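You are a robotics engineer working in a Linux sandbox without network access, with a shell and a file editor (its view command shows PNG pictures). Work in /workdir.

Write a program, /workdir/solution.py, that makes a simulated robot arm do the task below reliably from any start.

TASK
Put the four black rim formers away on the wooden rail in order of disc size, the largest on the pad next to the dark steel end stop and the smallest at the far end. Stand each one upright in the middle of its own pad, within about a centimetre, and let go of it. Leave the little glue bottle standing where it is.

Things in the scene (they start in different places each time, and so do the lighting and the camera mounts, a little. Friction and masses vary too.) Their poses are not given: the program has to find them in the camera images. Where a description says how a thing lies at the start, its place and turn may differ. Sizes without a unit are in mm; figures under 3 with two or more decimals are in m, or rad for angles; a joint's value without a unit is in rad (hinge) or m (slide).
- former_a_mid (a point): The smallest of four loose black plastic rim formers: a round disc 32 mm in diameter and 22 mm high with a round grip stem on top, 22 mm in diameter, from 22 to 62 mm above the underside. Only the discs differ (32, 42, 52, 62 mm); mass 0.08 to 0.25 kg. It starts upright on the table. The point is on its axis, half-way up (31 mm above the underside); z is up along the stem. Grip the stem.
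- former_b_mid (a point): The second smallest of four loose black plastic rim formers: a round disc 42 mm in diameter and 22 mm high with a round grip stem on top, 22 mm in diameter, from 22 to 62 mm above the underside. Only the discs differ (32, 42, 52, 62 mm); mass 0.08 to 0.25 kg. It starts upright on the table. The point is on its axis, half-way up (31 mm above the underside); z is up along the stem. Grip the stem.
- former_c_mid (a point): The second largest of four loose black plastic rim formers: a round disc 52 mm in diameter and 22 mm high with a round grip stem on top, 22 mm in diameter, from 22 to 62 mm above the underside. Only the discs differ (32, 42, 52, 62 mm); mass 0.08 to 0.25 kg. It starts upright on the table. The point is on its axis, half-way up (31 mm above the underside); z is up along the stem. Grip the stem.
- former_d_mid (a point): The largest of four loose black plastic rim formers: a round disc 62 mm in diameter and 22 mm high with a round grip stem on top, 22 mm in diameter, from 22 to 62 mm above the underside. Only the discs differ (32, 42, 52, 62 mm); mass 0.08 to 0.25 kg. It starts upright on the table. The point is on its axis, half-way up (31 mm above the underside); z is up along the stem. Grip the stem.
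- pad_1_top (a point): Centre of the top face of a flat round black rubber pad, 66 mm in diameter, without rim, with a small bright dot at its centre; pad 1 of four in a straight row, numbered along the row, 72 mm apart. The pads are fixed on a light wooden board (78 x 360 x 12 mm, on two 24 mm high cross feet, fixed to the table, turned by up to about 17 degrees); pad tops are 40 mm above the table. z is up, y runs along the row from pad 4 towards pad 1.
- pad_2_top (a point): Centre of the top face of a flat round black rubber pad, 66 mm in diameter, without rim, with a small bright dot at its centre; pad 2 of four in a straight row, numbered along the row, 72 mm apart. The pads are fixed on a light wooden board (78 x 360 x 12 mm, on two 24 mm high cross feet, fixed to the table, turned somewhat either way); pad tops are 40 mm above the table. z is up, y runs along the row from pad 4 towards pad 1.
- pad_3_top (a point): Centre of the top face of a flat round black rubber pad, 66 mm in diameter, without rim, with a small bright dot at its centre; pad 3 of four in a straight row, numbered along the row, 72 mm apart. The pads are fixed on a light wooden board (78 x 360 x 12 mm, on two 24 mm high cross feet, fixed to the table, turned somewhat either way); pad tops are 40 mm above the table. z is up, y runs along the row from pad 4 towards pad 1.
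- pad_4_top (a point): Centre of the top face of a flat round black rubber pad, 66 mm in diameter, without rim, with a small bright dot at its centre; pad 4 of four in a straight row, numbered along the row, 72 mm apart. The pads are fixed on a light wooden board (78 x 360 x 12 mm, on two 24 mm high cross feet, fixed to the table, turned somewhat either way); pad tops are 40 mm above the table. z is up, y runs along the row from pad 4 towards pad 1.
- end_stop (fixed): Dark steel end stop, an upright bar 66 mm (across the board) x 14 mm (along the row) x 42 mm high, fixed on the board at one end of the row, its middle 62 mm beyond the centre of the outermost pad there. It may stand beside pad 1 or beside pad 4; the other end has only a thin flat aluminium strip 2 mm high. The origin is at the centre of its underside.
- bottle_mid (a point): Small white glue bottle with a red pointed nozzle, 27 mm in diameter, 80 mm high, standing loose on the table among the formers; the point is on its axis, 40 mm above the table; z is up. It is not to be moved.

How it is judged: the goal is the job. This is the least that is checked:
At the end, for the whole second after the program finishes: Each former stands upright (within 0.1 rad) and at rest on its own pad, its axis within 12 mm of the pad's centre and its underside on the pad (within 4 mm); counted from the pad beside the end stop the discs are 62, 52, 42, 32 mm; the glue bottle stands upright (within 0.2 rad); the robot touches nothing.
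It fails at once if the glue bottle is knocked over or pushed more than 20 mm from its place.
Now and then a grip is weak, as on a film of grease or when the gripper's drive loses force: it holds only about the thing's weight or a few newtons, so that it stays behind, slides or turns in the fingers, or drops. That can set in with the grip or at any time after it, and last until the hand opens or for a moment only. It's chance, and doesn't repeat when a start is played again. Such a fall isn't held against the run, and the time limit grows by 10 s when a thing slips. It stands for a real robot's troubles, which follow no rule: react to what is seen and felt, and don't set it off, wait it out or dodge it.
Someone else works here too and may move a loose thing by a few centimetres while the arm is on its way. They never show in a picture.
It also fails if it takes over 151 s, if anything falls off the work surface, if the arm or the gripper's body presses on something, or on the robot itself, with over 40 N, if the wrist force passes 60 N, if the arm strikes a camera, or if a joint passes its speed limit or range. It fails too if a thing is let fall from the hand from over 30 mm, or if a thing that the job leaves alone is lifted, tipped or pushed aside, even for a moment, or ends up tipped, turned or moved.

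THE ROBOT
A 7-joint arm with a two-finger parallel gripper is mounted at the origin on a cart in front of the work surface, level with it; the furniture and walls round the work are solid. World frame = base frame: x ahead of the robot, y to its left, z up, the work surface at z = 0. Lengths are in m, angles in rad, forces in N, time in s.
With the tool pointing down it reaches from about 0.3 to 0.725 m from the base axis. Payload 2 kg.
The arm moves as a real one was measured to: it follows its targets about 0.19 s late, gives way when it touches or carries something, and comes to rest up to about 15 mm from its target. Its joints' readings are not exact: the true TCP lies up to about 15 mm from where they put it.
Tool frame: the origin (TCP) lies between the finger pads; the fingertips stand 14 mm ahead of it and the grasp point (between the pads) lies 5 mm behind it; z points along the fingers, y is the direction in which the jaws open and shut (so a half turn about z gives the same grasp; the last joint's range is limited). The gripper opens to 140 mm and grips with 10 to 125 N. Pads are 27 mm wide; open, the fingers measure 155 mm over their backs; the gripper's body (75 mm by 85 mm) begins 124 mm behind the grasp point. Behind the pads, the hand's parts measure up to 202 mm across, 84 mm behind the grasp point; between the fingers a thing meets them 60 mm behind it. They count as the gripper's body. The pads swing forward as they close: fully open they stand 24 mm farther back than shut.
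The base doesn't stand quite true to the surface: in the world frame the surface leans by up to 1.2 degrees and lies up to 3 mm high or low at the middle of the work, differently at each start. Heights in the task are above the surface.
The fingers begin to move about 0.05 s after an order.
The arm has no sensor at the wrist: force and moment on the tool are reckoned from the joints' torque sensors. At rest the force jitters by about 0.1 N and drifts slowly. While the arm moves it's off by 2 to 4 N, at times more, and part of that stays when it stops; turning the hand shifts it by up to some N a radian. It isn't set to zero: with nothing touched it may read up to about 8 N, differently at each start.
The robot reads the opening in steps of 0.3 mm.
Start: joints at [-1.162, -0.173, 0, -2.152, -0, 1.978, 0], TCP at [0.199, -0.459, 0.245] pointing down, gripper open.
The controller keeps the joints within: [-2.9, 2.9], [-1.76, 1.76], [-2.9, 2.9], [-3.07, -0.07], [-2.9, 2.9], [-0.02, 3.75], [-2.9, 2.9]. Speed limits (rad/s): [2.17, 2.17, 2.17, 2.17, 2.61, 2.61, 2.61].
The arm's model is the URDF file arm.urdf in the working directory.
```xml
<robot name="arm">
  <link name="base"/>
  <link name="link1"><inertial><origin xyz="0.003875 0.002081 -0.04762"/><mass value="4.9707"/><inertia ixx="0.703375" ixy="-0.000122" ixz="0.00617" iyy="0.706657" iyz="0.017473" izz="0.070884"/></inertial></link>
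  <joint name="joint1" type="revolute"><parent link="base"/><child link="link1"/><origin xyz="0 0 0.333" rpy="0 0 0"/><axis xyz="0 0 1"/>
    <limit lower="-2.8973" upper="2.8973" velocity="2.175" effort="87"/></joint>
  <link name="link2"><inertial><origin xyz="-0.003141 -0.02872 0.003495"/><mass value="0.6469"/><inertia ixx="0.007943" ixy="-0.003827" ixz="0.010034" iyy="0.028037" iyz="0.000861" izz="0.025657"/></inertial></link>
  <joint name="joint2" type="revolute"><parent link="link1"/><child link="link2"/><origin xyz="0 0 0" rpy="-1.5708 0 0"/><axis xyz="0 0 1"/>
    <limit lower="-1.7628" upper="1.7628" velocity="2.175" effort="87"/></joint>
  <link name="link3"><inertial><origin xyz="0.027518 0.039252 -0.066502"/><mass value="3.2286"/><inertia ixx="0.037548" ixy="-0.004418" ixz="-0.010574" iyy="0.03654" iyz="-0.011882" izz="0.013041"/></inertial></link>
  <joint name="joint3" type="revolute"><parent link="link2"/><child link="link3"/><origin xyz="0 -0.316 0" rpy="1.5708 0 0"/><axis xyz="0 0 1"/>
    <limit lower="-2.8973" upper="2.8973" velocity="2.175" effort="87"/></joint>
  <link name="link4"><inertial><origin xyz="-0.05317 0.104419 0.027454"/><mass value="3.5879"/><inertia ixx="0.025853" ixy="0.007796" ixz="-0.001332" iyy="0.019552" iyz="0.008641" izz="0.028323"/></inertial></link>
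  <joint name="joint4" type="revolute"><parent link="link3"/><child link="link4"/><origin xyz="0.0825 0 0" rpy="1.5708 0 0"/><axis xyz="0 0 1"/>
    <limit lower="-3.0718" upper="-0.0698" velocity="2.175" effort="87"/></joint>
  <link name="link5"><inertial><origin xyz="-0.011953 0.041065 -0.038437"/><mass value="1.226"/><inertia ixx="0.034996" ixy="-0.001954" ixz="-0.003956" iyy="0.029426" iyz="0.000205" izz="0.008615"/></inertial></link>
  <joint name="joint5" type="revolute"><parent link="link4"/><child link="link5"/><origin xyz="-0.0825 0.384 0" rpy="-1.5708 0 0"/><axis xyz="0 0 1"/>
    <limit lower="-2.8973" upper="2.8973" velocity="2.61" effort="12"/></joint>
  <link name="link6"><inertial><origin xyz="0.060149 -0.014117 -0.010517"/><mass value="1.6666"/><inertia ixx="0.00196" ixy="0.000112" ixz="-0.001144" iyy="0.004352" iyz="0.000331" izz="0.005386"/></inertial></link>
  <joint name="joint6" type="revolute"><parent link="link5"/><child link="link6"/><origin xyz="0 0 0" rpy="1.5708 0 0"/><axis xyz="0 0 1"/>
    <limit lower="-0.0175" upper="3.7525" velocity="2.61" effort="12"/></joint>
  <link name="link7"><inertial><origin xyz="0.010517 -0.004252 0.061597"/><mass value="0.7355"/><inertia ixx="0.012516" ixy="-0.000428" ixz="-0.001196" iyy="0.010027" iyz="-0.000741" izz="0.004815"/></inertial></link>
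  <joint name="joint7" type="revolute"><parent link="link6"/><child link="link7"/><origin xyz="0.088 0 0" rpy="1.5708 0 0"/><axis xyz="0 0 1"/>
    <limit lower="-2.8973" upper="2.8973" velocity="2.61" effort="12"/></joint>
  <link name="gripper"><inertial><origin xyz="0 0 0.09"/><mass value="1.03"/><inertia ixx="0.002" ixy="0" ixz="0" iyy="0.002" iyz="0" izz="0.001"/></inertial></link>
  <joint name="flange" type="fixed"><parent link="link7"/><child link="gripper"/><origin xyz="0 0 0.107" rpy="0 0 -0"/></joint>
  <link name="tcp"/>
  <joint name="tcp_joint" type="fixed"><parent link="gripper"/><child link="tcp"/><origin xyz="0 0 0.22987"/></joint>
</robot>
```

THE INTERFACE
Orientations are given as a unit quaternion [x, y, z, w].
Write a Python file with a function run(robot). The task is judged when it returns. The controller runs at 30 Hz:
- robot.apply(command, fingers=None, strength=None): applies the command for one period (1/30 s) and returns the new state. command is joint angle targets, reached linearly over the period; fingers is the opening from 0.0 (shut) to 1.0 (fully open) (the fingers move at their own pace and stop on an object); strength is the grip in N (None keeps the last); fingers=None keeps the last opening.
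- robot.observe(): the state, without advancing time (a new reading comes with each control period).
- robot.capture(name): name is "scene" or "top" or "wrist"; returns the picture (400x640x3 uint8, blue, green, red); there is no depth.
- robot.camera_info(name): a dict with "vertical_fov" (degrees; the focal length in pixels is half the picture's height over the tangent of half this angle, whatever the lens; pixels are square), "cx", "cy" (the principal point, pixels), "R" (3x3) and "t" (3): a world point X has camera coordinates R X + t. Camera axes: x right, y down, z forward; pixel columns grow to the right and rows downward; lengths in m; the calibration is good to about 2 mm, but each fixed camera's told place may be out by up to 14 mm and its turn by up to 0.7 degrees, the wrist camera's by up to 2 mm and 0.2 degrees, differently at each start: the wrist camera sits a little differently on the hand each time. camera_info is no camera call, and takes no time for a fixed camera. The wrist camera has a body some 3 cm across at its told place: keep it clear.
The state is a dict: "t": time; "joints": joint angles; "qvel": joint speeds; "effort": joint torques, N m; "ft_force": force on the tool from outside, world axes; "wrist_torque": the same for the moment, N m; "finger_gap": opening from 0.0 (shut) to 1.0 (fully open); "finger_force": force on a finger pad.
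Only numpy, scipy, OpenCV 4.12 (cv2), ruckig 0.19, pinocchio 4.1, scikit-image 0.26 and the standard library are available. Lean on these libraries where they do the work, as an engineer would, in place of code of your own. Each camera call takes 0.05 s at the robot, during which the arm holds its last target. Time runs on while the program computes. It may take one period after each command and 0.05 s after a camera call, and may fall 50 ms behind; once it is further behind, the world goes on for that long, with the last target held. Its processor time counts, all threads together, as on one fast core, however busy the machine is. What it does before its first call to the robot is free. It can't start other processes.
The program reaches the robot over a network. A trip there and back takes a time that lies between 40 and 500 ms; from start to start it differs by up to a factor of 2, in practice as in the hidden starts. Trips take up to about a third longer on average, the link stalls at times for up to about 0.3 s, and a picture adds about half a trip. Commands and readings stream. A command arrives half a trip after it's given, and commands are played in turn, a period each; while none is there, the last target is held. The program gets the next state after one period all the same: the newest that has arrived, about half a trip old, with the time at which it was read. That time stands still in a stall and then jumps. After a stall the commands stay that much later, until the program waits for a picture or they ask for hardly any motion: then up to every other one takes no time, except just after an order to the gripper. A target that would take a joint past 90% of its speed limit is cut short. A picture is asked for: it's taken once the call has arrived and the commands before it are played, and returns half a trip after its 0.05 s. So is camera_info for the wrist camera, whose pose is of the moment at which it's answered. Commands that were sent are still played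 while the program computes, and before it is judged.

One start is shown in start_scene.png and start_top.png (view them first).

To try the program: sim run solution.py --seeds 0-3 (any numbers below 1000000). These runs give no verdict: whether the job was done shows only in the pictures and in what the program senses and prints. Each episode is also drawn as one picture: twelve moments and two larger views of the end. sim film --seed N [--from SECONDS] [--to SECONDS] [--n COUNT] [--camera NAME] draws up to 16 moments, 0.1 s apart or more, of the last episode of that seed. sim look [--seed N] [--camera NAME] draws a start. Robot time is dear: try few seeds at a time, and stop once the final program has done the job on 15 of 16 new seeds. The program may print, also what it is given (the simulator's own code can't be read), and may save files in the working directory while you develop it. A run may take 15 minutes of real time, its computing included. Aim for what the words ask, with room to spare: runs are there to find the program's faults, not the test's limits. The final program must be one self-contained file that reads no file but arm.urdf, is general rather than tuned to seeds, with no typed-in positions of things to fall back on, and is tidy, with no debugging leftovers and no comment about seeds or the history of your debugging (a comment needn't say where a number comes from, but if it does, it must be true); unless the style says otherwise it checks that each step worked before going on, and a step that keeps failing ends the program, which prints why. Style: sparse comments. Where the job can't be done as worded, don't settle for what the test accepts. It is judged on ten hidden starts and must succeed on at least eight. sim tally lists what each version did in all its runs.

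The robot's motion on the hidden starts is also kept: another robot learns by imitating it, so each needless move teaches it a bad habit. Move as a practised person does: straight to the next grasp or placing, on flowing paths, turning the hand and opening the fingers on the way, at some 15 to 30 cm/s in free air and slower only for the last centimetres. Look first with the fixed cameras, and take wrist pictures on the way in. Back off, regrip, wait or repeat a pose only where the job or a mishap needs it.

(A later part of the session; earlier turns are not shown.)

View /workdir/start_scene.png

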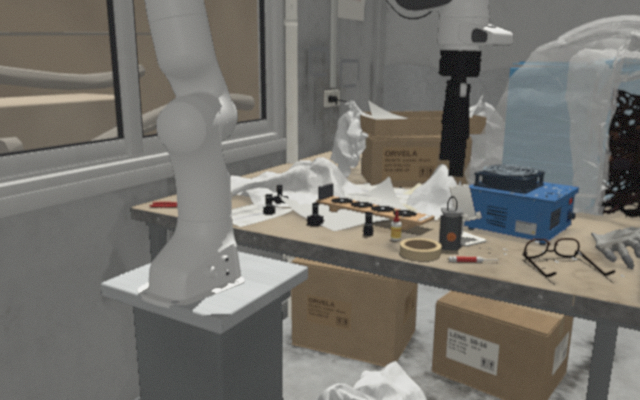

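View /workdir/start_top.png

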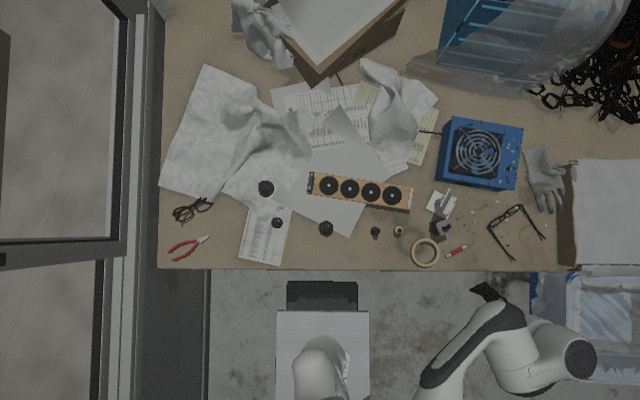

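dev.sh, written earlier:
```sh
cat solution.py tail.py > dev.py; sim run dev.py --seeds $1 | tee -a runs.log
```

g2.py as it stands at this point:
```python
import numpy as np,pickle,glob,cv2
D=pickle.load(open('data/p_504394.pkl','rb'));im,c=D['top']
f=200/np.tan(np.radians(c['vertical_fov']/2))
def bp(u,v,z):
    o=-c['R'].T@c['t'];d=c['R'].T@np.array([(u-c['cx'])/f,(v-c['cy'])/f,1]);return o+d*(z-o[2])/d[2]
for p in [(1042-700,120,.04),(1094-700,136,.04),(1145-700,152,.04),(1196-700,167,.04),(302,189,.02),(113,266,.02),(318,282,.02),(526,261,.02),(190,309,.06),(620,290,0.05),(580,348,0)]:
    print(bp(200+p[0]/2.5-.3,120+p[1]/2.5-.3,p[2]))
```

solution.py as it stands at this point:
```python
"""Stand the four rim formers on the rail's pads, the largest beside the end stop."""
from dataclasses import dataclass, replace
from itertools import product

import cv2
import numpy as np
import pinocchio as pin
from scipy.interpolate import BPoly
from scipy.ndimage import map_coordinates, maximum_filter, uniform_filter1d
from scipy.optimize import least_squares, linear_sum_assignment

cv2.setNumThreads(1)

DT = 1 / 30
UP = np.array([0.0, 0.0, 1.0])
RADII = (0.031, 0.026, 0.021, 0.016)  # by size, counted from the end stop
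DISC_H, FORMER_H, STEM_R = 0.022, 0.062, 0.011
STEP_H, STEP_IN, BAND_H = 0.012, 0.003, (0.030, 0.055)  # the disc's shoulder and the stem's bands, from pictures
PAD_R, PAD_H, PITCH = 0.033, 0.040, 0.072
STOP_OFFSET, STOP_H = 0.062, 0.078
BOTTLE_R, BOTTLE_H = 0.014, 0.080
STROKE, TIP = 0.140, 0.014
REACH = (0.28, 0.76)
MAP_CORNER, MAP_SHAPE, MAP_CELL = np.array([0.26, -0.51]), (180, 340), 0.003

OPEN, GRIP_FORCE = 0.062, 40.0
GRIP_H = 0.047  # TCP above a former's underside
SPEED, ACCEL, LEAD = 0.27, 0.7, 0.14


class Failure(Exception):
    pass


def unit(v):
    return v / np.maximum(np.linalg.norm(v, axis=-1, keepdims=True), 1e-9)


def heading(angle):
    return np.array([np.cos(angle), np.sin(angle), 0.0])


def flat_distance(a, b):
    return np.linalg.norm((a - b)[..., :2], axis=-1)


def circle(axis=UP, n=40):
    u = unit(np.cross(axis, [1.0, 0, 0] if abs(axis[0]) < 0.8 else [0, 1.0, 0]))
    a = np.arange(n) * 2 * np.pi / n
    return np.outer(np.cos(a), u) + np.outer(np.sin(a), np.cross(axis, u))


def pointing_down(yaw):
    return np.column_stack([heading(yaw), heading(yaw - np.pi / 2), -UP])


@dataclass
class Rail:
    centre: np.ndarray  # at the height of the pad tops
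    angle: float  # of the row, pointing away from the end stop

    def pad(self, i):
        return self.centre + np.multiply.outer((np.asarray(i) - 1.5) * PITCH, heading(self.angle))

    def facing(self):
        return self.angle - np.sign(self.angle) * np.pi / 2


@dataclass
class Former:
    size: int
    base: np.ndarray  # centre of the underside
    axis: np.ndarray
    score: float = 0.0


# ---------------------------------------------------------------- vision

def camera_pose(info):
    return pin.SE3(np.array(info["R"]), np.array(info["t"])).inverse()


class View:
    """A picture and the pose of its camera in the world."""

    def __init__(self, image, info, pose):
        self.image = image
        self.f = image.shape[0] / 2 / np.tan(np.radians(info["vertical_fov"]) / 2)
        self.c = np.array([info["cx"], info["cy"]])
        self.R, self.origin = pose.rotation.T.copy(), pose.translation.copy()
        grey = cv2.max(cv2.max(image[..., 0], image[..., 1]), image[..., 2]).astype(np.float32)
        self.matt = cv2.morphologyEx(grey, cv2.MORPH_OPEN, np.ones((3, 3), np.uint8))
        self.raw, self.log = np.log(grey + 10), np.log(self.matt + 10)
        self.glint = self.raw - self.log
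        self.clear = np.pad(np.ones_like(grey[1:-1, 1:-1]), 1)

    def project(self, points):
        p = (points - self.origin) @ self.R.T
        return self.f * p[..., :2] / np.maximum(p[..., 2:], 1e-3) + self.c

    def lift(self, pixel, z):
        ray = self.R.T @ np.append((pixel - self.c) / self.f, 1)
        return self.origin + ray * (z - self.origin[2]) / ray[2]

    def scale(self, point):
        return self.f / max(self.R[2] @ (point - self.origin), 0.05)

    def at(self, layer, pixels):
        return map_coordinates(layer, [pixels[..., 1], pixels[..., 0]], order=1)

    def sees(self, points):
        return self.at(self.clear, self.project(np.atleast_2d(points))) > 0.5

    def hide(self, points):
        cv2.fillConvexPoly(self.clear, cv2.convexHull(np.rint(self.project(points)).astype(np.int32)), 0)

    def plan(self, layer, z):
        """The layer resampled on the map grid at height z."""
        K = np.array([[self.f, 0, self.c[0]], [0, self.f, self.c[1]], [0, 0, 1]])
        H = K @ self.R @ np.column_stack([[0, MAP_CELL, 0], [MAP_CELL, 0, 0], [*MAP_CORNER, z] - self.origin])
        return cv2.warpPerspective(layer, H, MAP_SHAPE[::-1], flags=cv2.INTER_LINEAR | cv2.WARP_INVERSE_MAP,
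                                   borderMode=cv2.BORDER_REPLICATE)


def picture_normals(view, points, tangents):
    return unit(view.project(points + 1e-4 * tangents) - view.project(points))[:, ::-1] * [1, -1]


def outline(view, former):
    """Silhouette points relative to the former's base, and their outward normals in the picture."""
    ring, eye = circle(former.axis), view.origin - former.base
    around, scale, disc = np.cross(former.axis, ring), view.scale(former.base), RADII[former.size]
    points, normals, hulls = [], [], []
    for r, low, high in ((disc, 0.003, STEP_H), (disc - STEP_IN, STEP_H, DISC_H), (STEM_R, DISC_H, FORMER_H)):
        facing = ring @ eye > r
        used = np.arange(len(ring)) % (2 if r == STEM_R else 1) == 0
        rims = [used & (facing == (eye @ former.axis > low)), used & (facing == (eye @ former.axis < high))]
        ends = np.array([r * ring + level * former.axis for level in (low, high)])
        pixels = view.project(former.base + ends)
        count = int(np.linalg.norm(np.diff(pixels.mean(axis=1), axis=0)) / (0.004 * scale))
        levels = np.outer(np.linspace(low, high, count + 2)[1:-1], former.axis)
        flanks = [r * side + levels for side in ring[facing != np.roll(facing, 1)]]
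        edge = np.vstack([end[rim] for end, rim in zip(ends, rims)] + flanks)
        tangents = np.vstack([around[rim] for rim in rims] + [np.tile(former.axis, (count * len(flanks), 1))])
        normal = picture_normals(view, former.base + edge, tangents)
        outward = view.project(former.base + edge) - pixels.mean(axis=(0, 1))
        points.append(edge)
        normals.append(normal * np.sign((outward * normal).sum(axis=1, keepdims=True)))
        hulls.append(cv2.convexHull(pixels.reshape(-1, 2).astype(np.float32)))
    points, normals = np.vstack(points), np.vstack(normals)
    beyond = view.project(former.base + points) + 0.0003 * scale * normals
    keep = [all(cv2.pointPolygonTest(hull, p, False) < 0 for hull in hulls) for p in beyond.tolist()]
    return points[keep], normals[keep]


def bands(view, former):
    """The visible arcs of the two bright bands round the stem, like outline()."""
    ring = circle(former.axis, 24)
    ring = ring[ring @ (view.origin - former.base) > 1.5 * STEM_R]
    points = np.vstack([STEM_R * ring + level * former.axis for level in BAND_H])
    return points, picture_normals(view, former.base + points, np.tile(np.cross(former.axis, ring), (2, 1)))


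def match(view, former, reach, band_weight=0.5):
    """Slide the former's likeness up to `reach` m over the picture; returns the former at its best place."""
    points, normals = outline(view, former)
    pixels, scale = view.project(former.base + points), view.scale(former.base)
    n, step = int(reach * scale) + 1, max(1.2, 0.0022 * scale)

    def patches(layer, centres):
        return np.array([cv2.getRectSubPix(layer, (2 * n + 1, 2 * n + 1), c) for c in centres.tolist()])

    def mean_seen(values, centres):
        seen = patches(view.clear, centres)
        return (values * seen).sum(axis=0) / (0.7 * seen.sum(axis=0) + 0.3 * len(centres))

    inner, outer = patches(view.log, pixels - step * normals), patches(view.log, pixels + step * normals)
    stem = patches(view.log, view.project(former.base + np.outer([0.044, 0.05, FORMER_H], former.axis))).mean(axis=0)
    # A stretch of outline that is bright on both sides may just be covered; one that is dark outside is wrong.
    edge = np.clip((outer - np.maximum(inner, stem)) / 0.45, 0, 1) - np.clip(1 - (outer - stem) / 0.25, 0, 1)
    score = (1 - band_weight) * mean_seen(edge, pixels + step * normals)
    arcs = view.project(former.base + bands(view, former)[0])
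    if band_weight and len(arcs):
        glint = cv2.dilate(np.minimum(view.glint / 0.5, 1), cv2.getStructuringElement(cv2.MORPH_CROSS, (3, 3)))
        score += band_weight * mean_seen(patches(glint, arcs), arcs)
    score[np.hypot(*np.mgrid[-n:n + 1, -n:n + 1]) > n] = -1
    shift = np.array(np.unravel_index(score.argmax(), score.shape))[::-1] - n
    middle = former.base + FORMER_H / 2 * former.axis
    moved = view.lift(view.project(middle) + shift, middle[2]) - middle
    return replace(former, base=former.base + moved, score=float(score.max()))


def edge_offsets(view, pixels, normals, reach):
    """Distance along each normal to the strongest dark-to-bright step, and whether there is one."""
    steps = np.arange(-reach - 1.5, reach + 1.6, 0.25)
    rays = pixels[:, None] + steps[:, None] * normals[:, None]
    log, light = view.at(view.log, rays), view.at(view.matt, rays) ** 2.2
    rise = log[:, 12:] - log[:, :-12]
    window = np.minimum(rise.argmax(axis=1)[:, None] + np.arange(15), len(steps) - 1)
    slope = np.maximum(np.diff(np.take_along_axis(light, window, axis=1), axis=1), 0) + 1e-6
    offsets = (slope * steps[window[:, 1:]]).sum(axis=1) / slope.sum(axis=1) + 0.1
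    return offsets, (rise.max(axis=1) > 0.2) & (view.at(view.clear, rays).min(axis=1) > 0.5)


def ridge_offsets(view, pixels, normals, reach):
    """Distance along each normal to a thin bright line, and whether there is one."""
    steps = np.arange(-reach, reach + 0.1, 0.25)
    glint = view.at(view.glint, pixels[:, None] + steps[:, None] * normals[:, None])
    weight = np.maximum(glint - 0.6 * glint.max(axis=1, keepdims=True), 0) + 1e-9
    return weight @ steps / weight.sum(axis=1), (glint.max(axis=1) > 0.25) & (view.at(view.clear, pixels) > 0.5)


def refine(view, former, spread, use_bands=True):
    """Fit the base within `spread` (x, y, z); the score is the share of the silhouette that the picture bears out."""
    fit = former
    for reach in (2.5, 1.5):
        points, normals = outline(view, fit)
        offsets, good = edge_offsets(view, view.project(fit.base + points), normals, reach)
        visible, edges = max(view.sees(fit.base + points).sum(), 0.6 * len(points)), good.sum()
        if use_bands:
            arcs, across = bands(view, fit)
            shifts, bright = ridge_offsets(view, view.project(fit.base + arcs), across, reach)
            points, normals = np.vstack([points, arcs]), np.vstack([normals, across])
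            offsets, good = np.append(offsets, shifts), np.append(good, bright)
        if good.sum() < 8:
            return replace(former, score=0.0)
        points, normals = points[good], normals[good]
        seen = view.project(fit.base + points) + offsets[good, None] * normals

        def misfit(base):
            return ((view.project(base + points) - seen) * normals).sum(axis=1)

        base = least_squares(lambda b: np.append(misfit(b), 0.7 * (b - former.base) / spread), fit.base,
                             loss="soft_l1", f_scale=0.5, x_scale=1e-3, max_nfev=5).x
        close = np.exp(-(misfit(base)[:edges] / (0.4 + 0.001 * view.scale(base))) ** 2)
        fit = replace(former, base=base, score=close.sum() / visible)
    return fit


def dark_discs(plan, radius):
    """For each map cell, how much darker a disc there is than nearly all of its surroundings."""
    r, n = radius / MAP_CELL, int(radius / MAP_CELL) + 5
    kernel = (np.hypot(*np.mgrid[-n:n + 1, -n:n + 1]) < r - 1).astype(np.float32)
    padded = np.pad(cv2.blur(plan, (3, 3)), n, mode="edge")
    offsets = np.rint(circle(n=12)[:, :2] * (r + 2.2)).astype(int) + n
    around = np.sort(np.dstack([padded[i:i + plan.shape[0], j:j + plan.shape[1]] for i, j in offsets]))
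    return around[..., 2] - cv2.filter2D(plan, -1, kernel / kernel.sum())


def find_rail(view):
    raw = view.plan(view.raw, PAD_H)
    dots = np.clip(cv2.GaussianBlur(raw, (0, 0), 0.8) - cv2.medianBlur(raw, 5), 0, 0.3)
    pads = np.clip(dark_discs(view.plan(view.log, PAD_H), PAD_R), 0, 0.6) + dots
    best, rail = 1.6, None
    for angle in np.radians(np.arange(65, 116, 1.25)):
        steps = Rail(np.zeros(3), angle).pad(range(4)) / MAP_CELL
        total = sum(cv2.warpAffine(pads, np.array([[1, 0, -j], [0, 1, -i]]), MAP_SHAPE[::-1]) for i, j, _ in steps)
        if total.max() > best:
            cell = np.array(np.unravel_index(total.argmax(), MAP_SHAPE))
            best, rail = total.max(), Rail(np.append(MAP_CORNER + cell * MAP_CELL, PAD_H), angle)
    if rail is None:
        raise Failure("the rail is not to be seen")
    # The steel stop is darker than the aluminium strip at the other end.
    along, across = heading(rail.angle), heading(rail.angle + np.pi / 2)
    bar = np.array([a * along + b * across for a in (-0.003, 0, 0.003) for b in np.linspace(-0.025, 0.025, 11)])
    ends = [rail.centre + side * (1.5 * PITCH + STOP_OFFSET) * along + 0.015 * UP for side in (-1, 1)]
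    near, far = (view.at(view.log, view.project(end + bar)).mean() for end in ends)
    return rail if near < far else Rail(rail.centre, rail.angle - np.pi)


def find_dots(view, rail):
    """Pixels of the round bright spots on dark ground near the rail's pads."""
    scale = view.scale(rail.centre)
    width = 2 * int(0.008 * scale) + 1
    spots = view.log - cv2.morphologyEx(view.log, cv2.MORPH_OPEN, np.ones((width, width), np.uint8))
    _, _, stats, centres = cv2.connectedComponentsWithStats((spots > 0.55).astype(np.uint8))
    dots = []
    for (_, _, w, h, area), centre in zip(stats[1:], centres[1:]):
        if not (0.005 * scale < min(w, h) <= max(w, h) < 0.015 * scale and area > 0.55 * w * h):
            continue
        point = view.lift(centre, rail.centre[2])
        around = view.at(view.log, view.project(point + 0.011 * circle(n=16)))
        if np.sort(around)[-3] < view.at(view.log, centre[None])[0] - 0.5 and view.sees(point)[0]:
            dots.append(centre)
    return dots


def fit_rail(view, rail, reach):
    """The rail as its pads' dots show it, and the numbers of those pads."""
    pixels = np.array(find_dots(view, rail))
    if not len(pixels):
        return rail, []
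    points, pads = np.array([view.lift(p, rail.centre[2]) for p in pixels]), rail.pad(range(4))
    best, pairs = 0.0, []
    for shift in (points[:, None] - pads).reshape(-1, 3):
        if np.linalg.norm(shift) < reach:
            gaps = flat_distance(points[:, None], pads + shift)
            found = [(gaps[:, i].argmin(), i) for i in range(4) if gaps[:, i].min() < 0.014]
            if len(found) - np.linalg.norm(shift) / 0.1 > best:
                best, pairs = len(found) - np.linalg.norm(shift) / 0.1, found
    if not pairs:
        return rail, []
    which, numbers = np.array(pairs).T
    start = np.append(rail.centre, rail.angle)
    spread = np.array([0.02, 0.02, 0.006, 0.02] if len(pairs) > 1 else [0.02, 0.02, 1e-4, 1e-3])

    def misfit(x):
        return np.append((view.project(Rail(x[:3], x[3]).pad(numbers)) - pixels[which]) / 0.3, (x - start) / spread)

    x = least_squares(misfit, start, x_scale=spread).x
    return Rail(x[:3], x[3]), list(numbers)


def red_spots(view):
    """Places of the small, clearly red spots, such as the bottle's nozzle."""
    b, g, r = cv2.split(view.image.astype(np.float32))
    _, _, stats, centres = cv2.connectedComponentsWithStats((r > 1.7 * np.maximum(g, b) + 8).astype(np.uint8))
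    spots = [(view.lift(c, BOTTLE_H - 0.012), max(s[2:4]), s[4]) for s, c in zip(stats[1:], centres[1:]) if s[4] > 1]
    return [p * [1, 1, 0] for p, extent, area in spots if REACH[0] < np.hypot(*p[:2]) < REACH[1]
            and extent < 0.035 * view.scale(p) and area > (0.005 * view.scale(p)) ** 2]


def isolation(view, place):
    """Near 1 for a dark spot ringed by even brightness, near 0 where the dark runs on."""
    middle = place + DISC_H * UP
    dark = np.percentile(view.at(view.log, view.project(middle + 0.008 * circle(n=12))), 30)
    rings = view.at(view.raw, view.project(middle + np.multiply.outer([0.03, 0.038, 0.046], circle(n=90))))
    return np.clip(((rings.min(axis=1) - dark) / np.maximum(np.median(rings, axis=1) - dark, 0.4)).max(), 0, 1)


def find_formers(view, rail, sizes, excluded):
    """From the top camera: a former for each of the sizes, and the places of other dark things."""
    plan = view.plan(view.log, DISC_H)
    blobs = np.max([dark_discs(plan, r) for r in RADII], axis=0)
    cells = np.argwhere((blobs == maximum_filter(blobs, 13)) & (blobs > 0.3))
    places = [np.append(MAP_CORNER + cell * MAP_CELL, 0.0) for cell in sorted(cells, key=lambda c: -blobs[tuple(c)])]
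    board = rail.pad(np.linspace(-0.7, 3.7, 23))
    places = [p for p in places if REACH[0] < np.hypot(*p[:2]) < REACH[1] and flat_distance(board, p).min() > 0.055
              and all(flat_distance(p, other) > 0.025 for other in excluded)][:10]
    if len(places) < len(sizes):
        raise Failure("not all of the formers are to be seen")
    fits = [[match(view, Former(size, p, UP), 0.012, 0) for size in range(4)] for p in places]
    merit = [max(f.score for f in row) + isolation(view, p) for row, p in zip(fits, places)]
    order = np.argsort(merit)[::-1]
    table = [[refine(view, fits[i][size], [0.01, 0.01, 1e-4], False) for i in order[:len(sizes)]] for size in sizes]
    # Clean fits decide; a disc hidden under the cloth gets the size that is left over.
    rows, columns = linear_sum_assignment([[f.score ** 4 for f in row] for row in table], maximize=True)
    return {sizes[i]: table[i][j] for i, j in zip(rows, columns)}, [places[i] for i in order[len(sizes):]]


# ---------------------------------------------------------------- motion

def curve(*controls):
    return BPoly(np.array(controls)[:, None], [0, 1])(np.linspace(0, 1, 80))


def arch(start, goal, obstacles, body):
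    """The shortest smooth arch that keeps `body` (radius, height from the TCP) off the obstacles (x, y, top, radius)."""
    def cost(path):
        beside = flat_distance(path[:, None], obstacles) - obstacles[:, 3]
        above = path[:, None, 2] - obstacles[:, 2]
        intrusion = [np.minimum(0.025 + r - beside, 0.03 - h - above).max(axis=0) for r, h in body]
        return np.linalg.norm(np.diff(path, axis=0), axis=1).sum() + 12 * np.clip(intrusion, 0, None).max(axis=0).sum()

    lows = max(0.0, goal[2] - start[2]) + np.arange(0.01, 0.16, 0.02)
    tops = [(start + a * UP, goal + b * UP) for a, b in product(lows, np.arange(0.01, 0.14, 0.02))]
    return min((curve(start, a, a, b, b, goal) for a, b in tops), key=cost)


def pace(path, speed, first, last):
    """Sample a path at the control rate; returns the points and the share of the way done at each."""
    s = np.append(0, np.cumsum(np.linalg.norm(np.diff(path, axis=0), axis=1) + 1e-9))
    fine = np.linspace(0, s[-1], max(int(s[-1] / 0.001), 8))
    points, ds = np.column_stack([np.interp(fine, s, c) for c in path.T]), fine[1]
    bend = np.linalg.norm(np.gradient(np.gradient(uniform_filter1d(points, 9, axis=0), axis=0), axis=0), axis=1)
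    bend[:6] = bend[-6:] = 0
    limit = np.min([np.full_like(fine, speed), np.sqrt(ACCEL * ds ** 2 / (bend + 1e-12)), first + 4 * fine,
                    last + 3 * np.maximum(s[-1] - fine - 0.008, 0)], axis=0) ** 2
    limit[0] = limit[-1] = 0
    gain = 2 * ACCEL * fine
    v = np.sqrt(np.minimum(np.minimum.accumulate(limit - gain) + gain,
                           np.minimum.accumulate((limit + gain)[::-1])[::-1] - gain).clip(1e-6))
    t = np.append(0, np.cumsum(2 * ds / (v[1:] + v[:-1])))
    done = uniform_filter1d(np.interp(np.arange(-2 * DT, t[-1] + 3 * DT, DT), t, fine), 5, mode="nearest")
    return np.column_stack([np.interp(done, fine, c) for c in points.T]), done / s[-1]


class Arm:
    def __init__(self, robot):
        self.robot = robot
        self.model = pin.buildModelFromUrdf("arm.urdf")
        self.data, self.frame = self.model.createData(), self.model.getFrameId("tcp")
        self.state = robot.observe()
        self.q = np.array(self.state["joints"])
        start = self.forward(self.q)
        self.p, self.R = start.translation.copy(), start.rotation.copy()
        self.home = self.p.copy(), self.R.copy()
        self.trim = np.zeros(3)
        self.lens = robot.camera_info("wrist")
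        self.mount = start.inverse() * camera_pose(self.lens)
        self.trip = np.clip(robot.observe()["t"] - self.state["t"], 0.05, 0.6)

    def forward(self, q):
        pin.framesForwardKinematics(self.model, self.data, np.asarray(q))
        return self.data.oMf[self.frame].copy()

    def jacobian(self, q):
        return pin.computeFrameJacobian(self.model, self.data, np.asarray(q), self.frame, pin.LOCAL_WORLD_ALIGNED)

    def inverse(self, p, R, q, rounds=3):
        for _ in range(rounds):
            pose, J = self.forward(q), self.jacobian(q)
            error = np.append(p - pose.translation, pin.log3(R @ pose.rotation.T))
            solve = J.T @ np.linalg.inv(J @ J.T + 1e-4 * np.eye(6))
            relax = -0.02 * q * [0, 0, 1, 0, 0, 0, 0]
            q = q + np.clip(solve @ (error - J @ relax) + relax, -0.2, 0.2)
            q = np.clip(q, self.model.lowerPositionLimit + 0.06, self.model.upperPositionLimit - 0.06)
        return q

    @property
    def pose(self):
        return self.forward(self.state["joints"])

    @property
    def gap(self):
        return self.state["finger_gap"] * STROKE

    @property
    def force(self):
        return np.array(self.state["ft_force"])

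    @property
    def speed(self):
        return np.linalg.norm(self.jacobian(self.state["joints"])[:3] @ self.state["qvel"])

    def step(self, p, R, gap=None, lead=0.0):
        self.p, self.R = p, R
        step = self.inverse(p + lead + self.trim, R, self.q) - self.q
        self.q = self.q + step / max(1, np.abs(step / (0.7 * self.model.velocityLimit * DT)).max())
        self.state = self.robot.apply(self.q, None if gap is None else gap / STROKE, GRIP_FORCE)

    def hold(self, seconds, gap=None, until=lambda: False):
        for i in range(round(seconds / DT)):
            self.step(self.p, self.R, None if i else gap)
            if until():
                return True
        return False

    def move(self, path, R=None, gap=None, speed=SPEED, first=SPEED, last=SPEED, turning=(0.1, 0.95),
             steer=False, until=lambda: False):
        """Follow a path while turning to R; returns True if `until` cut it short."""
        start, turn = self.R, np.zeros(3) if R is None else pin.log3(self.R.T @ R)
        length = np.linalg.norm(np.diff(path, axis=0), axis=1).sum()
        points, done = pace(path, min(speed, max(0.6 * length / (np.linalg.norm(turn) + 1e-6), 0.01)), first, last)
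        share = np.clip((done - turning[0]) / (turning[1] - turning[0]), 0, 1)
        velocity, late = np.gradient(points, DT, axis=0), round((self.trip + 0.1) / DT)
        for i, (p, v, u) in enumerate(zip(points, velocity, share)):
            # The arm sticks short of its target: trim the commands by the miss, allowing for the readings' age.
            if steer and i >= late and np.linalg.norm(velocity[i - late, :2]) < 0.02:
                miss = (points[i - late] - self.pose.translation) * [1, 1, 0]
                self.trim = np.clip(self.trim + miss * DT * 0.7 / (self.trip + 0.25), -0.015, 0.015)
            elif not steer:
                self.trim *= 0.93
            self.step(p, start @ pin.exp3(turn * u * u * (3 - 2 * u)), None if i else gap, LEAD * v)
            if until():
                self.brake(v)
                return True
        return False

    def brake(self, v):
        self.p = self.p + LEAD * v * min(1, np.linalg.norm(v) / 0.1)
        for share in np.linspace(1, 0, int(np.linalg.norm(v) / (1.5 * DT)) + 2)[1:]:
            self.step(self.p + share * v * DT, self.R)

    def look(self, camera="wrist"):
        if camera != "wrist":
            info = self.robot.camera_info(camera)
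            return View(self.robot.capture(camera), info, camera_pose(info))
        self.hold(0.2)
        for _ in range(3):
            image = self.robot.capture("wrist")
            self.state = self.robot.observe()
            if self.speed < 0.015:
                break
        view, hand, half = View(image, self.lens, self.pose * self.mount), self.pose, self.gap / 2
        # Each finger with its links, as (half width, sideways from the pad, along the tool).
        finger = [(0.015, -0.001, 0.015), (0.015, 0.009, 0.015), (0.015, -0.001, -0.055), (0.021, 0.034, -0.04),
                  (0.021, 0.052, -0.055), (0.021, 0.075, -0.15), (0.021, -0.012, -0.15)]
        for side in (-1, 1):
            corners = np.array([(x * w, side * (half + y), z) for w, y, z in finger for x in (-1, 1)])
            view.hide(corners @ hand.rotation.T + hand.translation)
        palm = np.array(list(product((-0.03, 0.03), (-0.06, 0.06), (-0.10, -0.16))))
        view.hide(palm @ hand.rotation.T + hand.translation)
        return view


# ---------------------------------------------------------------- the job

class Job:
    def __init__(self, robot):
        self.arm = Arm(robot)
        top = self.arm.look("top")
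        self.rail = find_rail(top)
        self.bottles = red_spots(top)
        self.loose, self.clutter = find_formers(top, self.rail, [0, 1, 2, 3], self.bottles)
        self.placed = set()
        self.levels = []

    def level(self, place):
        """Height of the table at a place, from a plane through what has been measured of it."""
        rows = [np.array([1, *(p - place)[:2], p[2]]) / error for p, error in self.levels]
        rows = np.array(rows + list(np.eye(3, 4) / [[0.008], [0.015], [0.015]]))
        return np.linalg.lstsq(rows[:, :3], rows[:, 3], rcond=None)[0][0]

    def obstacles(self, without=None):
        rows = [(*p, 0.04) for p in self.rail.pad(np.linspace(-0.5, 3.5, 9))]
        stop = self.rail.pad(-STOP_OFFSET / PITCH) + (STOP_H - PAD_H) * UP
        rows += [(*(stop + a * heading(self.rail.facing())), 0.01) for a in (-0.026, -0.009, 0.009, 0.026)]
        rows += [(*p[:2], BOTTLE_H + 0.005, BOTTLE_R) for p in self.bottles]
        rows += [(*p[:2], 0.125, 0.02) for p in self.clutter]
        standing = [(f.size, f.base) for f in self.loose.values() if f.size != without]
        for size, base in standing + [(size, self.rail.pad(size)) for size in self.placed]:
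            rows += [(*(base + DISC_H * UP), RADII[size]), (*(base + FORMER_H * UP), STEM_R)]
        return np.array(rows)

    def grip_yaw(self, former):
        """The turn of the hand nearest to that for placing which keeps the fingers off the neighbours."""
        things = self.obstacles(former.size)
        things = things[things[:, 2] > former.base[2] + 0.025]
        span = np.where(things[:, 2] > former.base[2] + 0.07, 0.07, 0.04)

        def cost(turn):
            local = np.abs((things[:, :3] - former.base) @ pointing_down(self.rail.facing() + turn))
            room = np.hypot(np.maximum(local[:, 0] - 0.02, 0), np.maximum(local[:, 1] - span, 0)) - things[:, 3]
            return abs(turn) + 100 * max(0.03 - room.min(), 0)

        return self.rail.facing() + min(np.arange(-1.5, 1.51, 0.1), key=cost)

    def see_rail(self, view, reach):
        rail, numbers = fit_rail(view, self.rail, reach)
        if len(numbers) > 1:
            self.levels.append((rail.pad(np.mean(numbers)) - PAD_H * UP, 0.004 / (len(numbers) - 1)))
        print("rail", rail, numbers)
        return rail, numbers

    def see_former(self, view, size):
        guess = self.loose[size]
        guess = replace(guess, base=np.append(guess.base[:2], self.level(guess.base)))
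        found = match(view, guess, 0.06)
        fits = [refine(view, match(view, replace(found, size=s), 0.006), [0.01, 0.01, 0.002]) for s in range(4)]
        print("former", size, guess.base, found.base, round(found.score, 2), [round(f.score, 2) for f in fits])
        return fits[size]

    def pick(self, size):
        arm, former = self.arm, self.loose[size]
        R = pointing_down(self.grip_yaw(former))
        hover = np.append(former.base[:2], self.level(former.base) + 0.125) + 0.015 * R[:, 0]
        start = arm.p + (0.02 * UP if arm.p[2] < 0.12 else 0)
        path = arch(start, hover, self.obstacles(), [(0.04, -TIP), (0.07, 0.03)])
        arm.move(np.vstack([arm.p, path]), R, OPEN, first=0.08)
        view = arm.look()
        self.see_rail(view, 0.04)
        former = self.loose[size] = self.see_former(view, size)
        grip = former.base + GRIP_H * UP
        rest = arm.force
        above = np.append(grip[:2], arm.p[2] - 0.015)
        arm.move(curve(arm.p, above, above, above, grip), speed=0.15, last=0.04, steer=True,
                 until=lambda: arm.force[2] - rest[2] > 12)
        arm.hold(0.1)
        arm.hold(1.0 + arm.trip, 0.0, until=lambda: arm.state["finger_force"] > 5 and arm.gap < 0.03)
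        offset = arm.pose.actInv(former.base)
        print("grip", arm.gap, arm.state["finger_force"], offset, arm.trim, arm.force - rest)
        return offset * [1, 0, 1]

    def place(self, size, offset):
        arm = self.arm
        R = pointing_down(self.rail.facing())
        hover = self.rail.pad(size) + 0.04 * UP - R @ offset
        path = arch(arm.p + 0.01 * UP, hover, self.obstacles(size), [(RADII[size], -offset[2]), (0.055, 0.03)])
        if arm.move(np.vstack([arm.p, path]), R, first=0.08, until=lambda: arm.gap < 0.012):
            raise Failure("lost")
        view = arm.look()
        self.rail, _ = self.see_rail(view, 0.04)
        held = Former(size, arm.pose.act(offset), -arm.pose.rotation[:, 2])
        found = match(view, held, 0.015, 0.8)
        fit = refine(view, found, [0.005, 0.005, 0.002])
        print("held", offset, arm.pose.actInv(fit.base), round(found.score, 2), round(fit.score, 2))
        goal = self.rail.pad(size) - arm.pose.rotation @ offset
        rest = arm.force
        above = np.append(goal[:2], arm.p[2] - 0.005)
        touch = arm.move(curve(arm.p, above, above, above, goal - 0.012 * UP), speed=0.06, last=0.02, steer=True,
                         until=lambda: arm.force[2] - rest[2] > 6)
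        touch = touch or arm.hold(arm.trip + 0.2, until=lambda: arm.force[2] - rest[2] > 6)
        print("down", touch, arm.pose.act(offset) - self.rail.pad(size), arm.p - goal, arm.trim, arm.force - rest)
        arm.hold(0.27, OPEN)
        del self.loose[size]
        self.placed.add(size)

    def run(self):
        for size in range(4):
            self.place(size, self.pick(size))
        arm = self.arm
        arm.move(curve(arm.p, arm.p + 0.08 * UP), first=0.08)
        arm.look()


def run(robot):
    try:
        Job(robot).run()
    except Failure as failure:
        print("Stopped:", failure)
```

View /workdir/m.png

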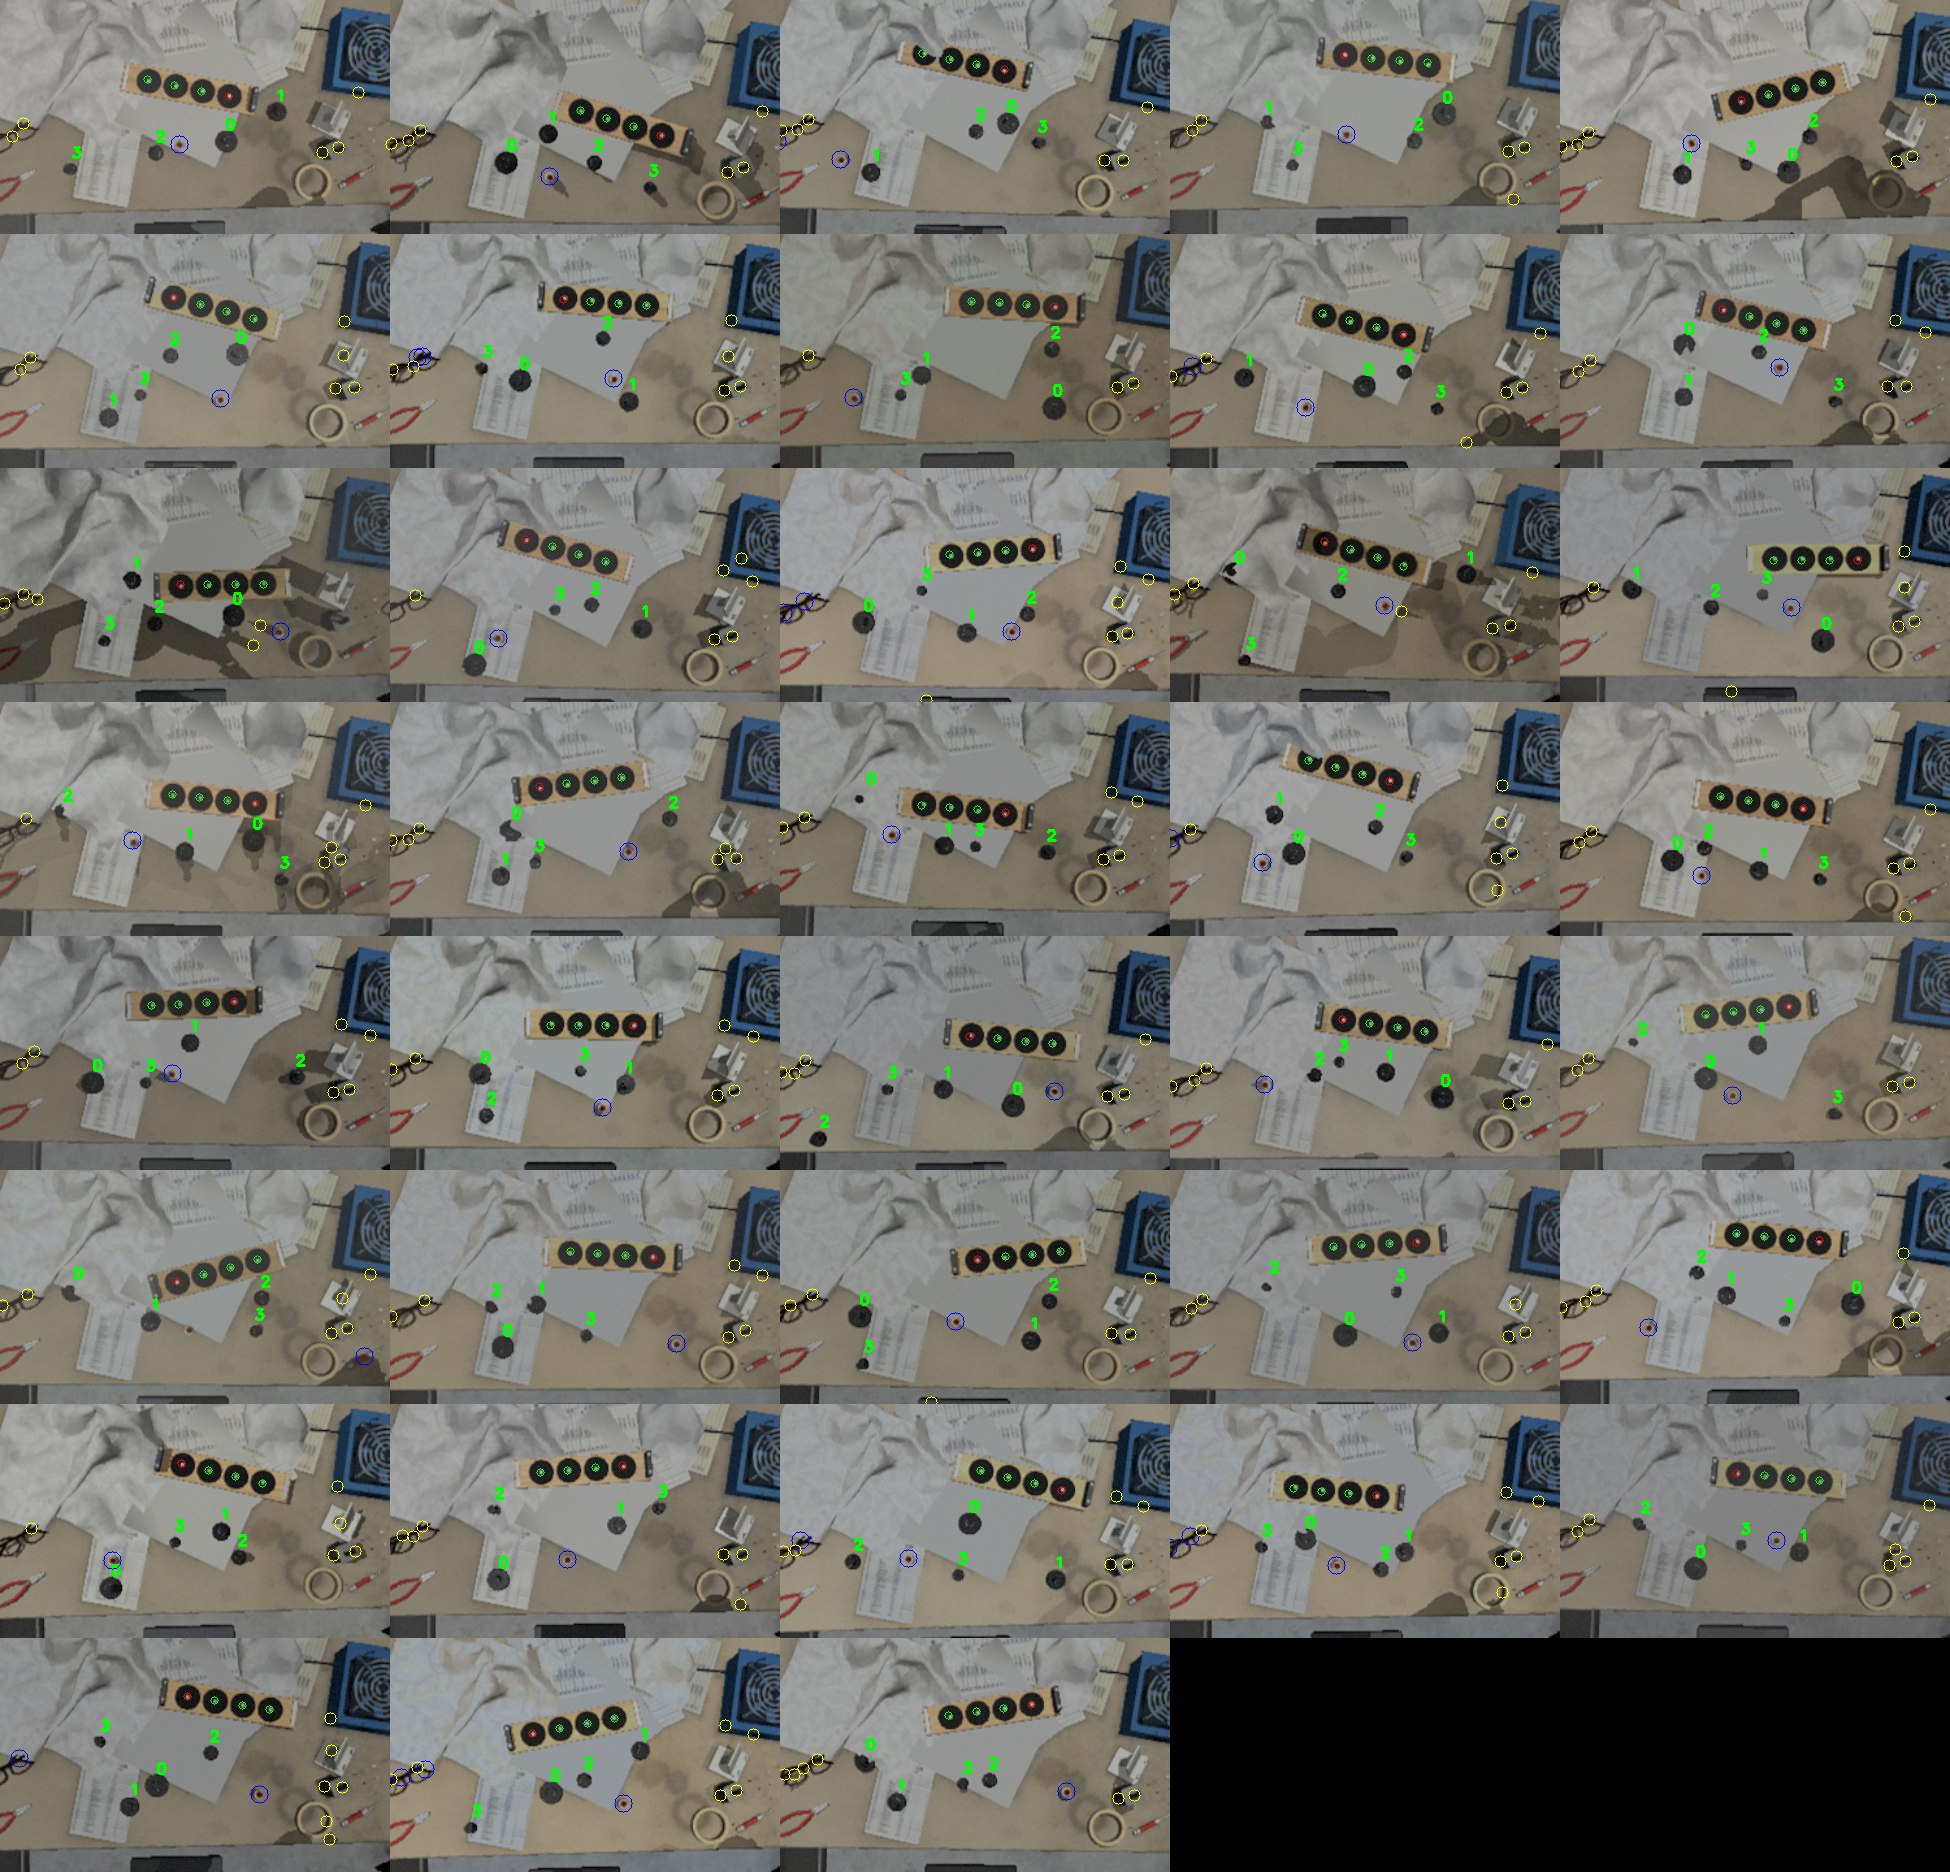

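```bash
cd /workdir; python - <<'E'
s=open('solution.py').read()
s=s.replace("np.linalg.norm((a - b)[..., :2], axis=-1)","np.linalg.norm(a[..., :2] - b[..., :2], axis=-1)")
s=s.replace("    _, _, stats, centres = cv2.connectedComponentsWithStats((r > 1.7 * np.maximum(g, b) + 8).astype(np.uint8))","    red = (r > 1.3 * g + 12) & (r - g > 2.5 * np.abs(g - b))\n    _, _, stats, centres = cv2.connectedComponentsWithStats(red.astype(np.uint8))")
open('solution.py','w').write(s)
E
cat > t5.py <<'E'
from solution import *
import pickle,glob
info=pickle.load(open('data/p_504394.pkl','rb'))['top'][1]
for f in sorted(glob.glob('tops/*')):
    v=View(cv2.imread(f),info,camera_pose(info));print(f[5:8],[tuple(p[:2].round(2).tolist()) for p in red_spots(v)],end='; ')
E
python t5.py; bash dev.sh 0
```

```text
t10 [(0.49, 0.04)]; t11 [(0.41, 0.09)]; t12 [(0.51, 0.5), (0.45, 0.34)]; t13 [(0.51, 0.05)]; t14 [(0.49, 0.16)]; t15 [(0.43, -0.06)]; t16 [(0.54, 0.41), (0.48, -0.07)]; t17 [(0.44, 0.31)]; t18 [(0.41, 0.15)]; t19 [(0.51, -0.06)]; t20 [(0.44, -0.21)]; t21 [(0.42, 0.22)]; t22 [(0.52, 0.43), (0.44, -0.09)]; t23 [(0.5, -0.05)]; t24 [(0.5, -0.09)]; t25 [(0.5, 0.16)]; t26 [(0.47, -0.11)]; t27 [(0.52, 0.21)]; t28 [(0.45, 0.26)]; t29 [(0.41, 0.14)]; t30 [(0.5, 0.06)]; t31 [(0.42, -0.04)]; t32 [(0.46, -0.2)]; t33 [(0.48, 0.26)]; t34 [(0.45, 0.06)]; t35 [(0.45, 0.02)]; t36 [(0.41, -0.23)]; t37 [(0.47, 0.05)]; t38 [(0.42, -0.12)]; t39 [(0.45, 0.27)]; u1. [(0.46, 0.21)]; u2. [(0.54, 0.41), (0.46, 0.05)]; u4. [(0.46, 0.17)]; u5. [(0.52, 0.45), (0.44, 0.07)]; u6. [(0.51, -0.05)]; u7. [(0.45, -0.16)]; u8. [(0.49, 0.49), (0.43, -0.09)]; u9. [(0.46, -0.23)]; seed 0: ran (38.88 s, 0.23 s of it while the program computed)
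  peaks (forces smoothed over 0.04 s; joint_speed as a share of its limit): {'wrist_N': 10.18, 'joint_speed': 0.5}
  printed:
    rail Rail(centre=array([ 0.635, -0.123,  0.04 ]), angle=np.float64(-1.832595714594046)) []
    former 0 [ 0.4759 -0.2728  0.    ] [ 0.479 -0.287  0.   ] 0.99 [np.float64(0.95), np.float64(0.53), np.float64(0.12), np.float64(0.12)]
    grip 0.019799999999999998 38.944641686975956 [-0.0008  0.0013  0.0478] [ 0.0016 -0.0024  0.    ] [ 1.4433 -2.9268  0.8879]
    rail Rail(centre=array([ 0.6383, -0.1363,  0.0475]), angle=np.float64(-1.8773445305622427)) [np.int64(1), np.int64(2), np.int64(3)]
    held [-0.0008  0.      0.0478] [-0.0006  0.0012  0.0539] 0.71 0.46
    down True [-0.0087 -0.0008  0.0002] [-0.      0.     -0.0037] [ 0.0066 -0.0003  0.    ] [-3.4197 -3.3562  3.3031]
    rail Rail(centre=array([ 0.6383, -0.1363,  0.0475]), angle=np.float64(-1.8773445305622427)) []
    former 1 [0.4471 0.0115 0.0058] [0.4556 0.0022 0.0058] 0.98 [np.float64(0.37), np.float64(0.94), np.float64(0.69), np.float64(0.18)]
    grip 0.019799999999999998 40.44289067387581 [ 0.0014 -0.0003  0.0474] [0.0025 0.005  0.    ] [-1.7419  0.1388 17.8674]
    rail Rail(centre=array([ 0.6383, -0.1355,  0.0475]), angle=np.float64(-1.871441849475302)) [np.int64(2), np.int64(3)]
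    held [ 0.0014 -0.      0.0474] [0.0001 0.0007 0.0526] 0.58 0.26
    down True [-0.0039  0.0017 -0.0022] [ 0.     -0.     -0.0054] [0.0032 0.0047 0.    ] [1.7864 1.755  1.884 ]
    rail Rail(centre=array([ 0.6383, -0.1355,  0.0475]), angle=np.float64(-1.871441849475302)) []
    former 2 [0.47   0.2926 0.0039] [0.4786 0.2841 0.0039] 1.0 [np.float64(0.09), np.float64(0.35), np.float64(0.82), np.float64(0.42)]
    grip 0.02013 39.01813365519047 [ 0.0007 -0.0012  0.0474] [0.0028 0.0029 0.    ] [-1.2505 -0.9379  0.8331]
    rail Rail(centre=array([ 0.6368, -0.1373,  0.0475]), angle=np.float64(-1.8714420750914467)) [np.int64(3)]
    held [ 0.0007 -0.      0.0474] [-0.0018  0.0001  0.0482] 0.56 0.03
    down True [ 0.0015  0.0018 -0.0078] [ 0.      0.     -0.0114] [ 0.0028 -0.0015  0.    ] [-0.5741 -1.9263  5.2054]
    rail Rail(centre=array([ 0.6368, -0.1373,  0.0475]), angle=np.float64(-1.8714420750914467)) []
    former 3 [0.5758 0.0331 0.0062] [0.5827 0.023  0.0062] 1.0 [np.float64(0.0), np.float64(0.22), np.float64(0.23), np.float64(0.83)]
    grip 0.02013 39.760655793361366 [ 0.0016 -0.0003  0.0471] [ 0.0027 -0.0023  0.    ] [-0.2499 -1.7507  6.1019]
    rail Rail(centre=array([ 0.6368, -0.1373,  0.0475]), angle=np.float64(-1.8714420750914467)) []
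    held [ 0.0016 -0.      0.0471] [-0.0005  0.0004  0.0476] 0.55 0.0
    down False [ 0.001   0.0006 -0.0132] [ 0.     0.    -0.012] [0.0034 0.     0.    ] [-0.5665 -1.0661  1.8747]
    key 504394
seed 0 drawn, picture: /workdir/pics/film_5_0.png
1 run
```

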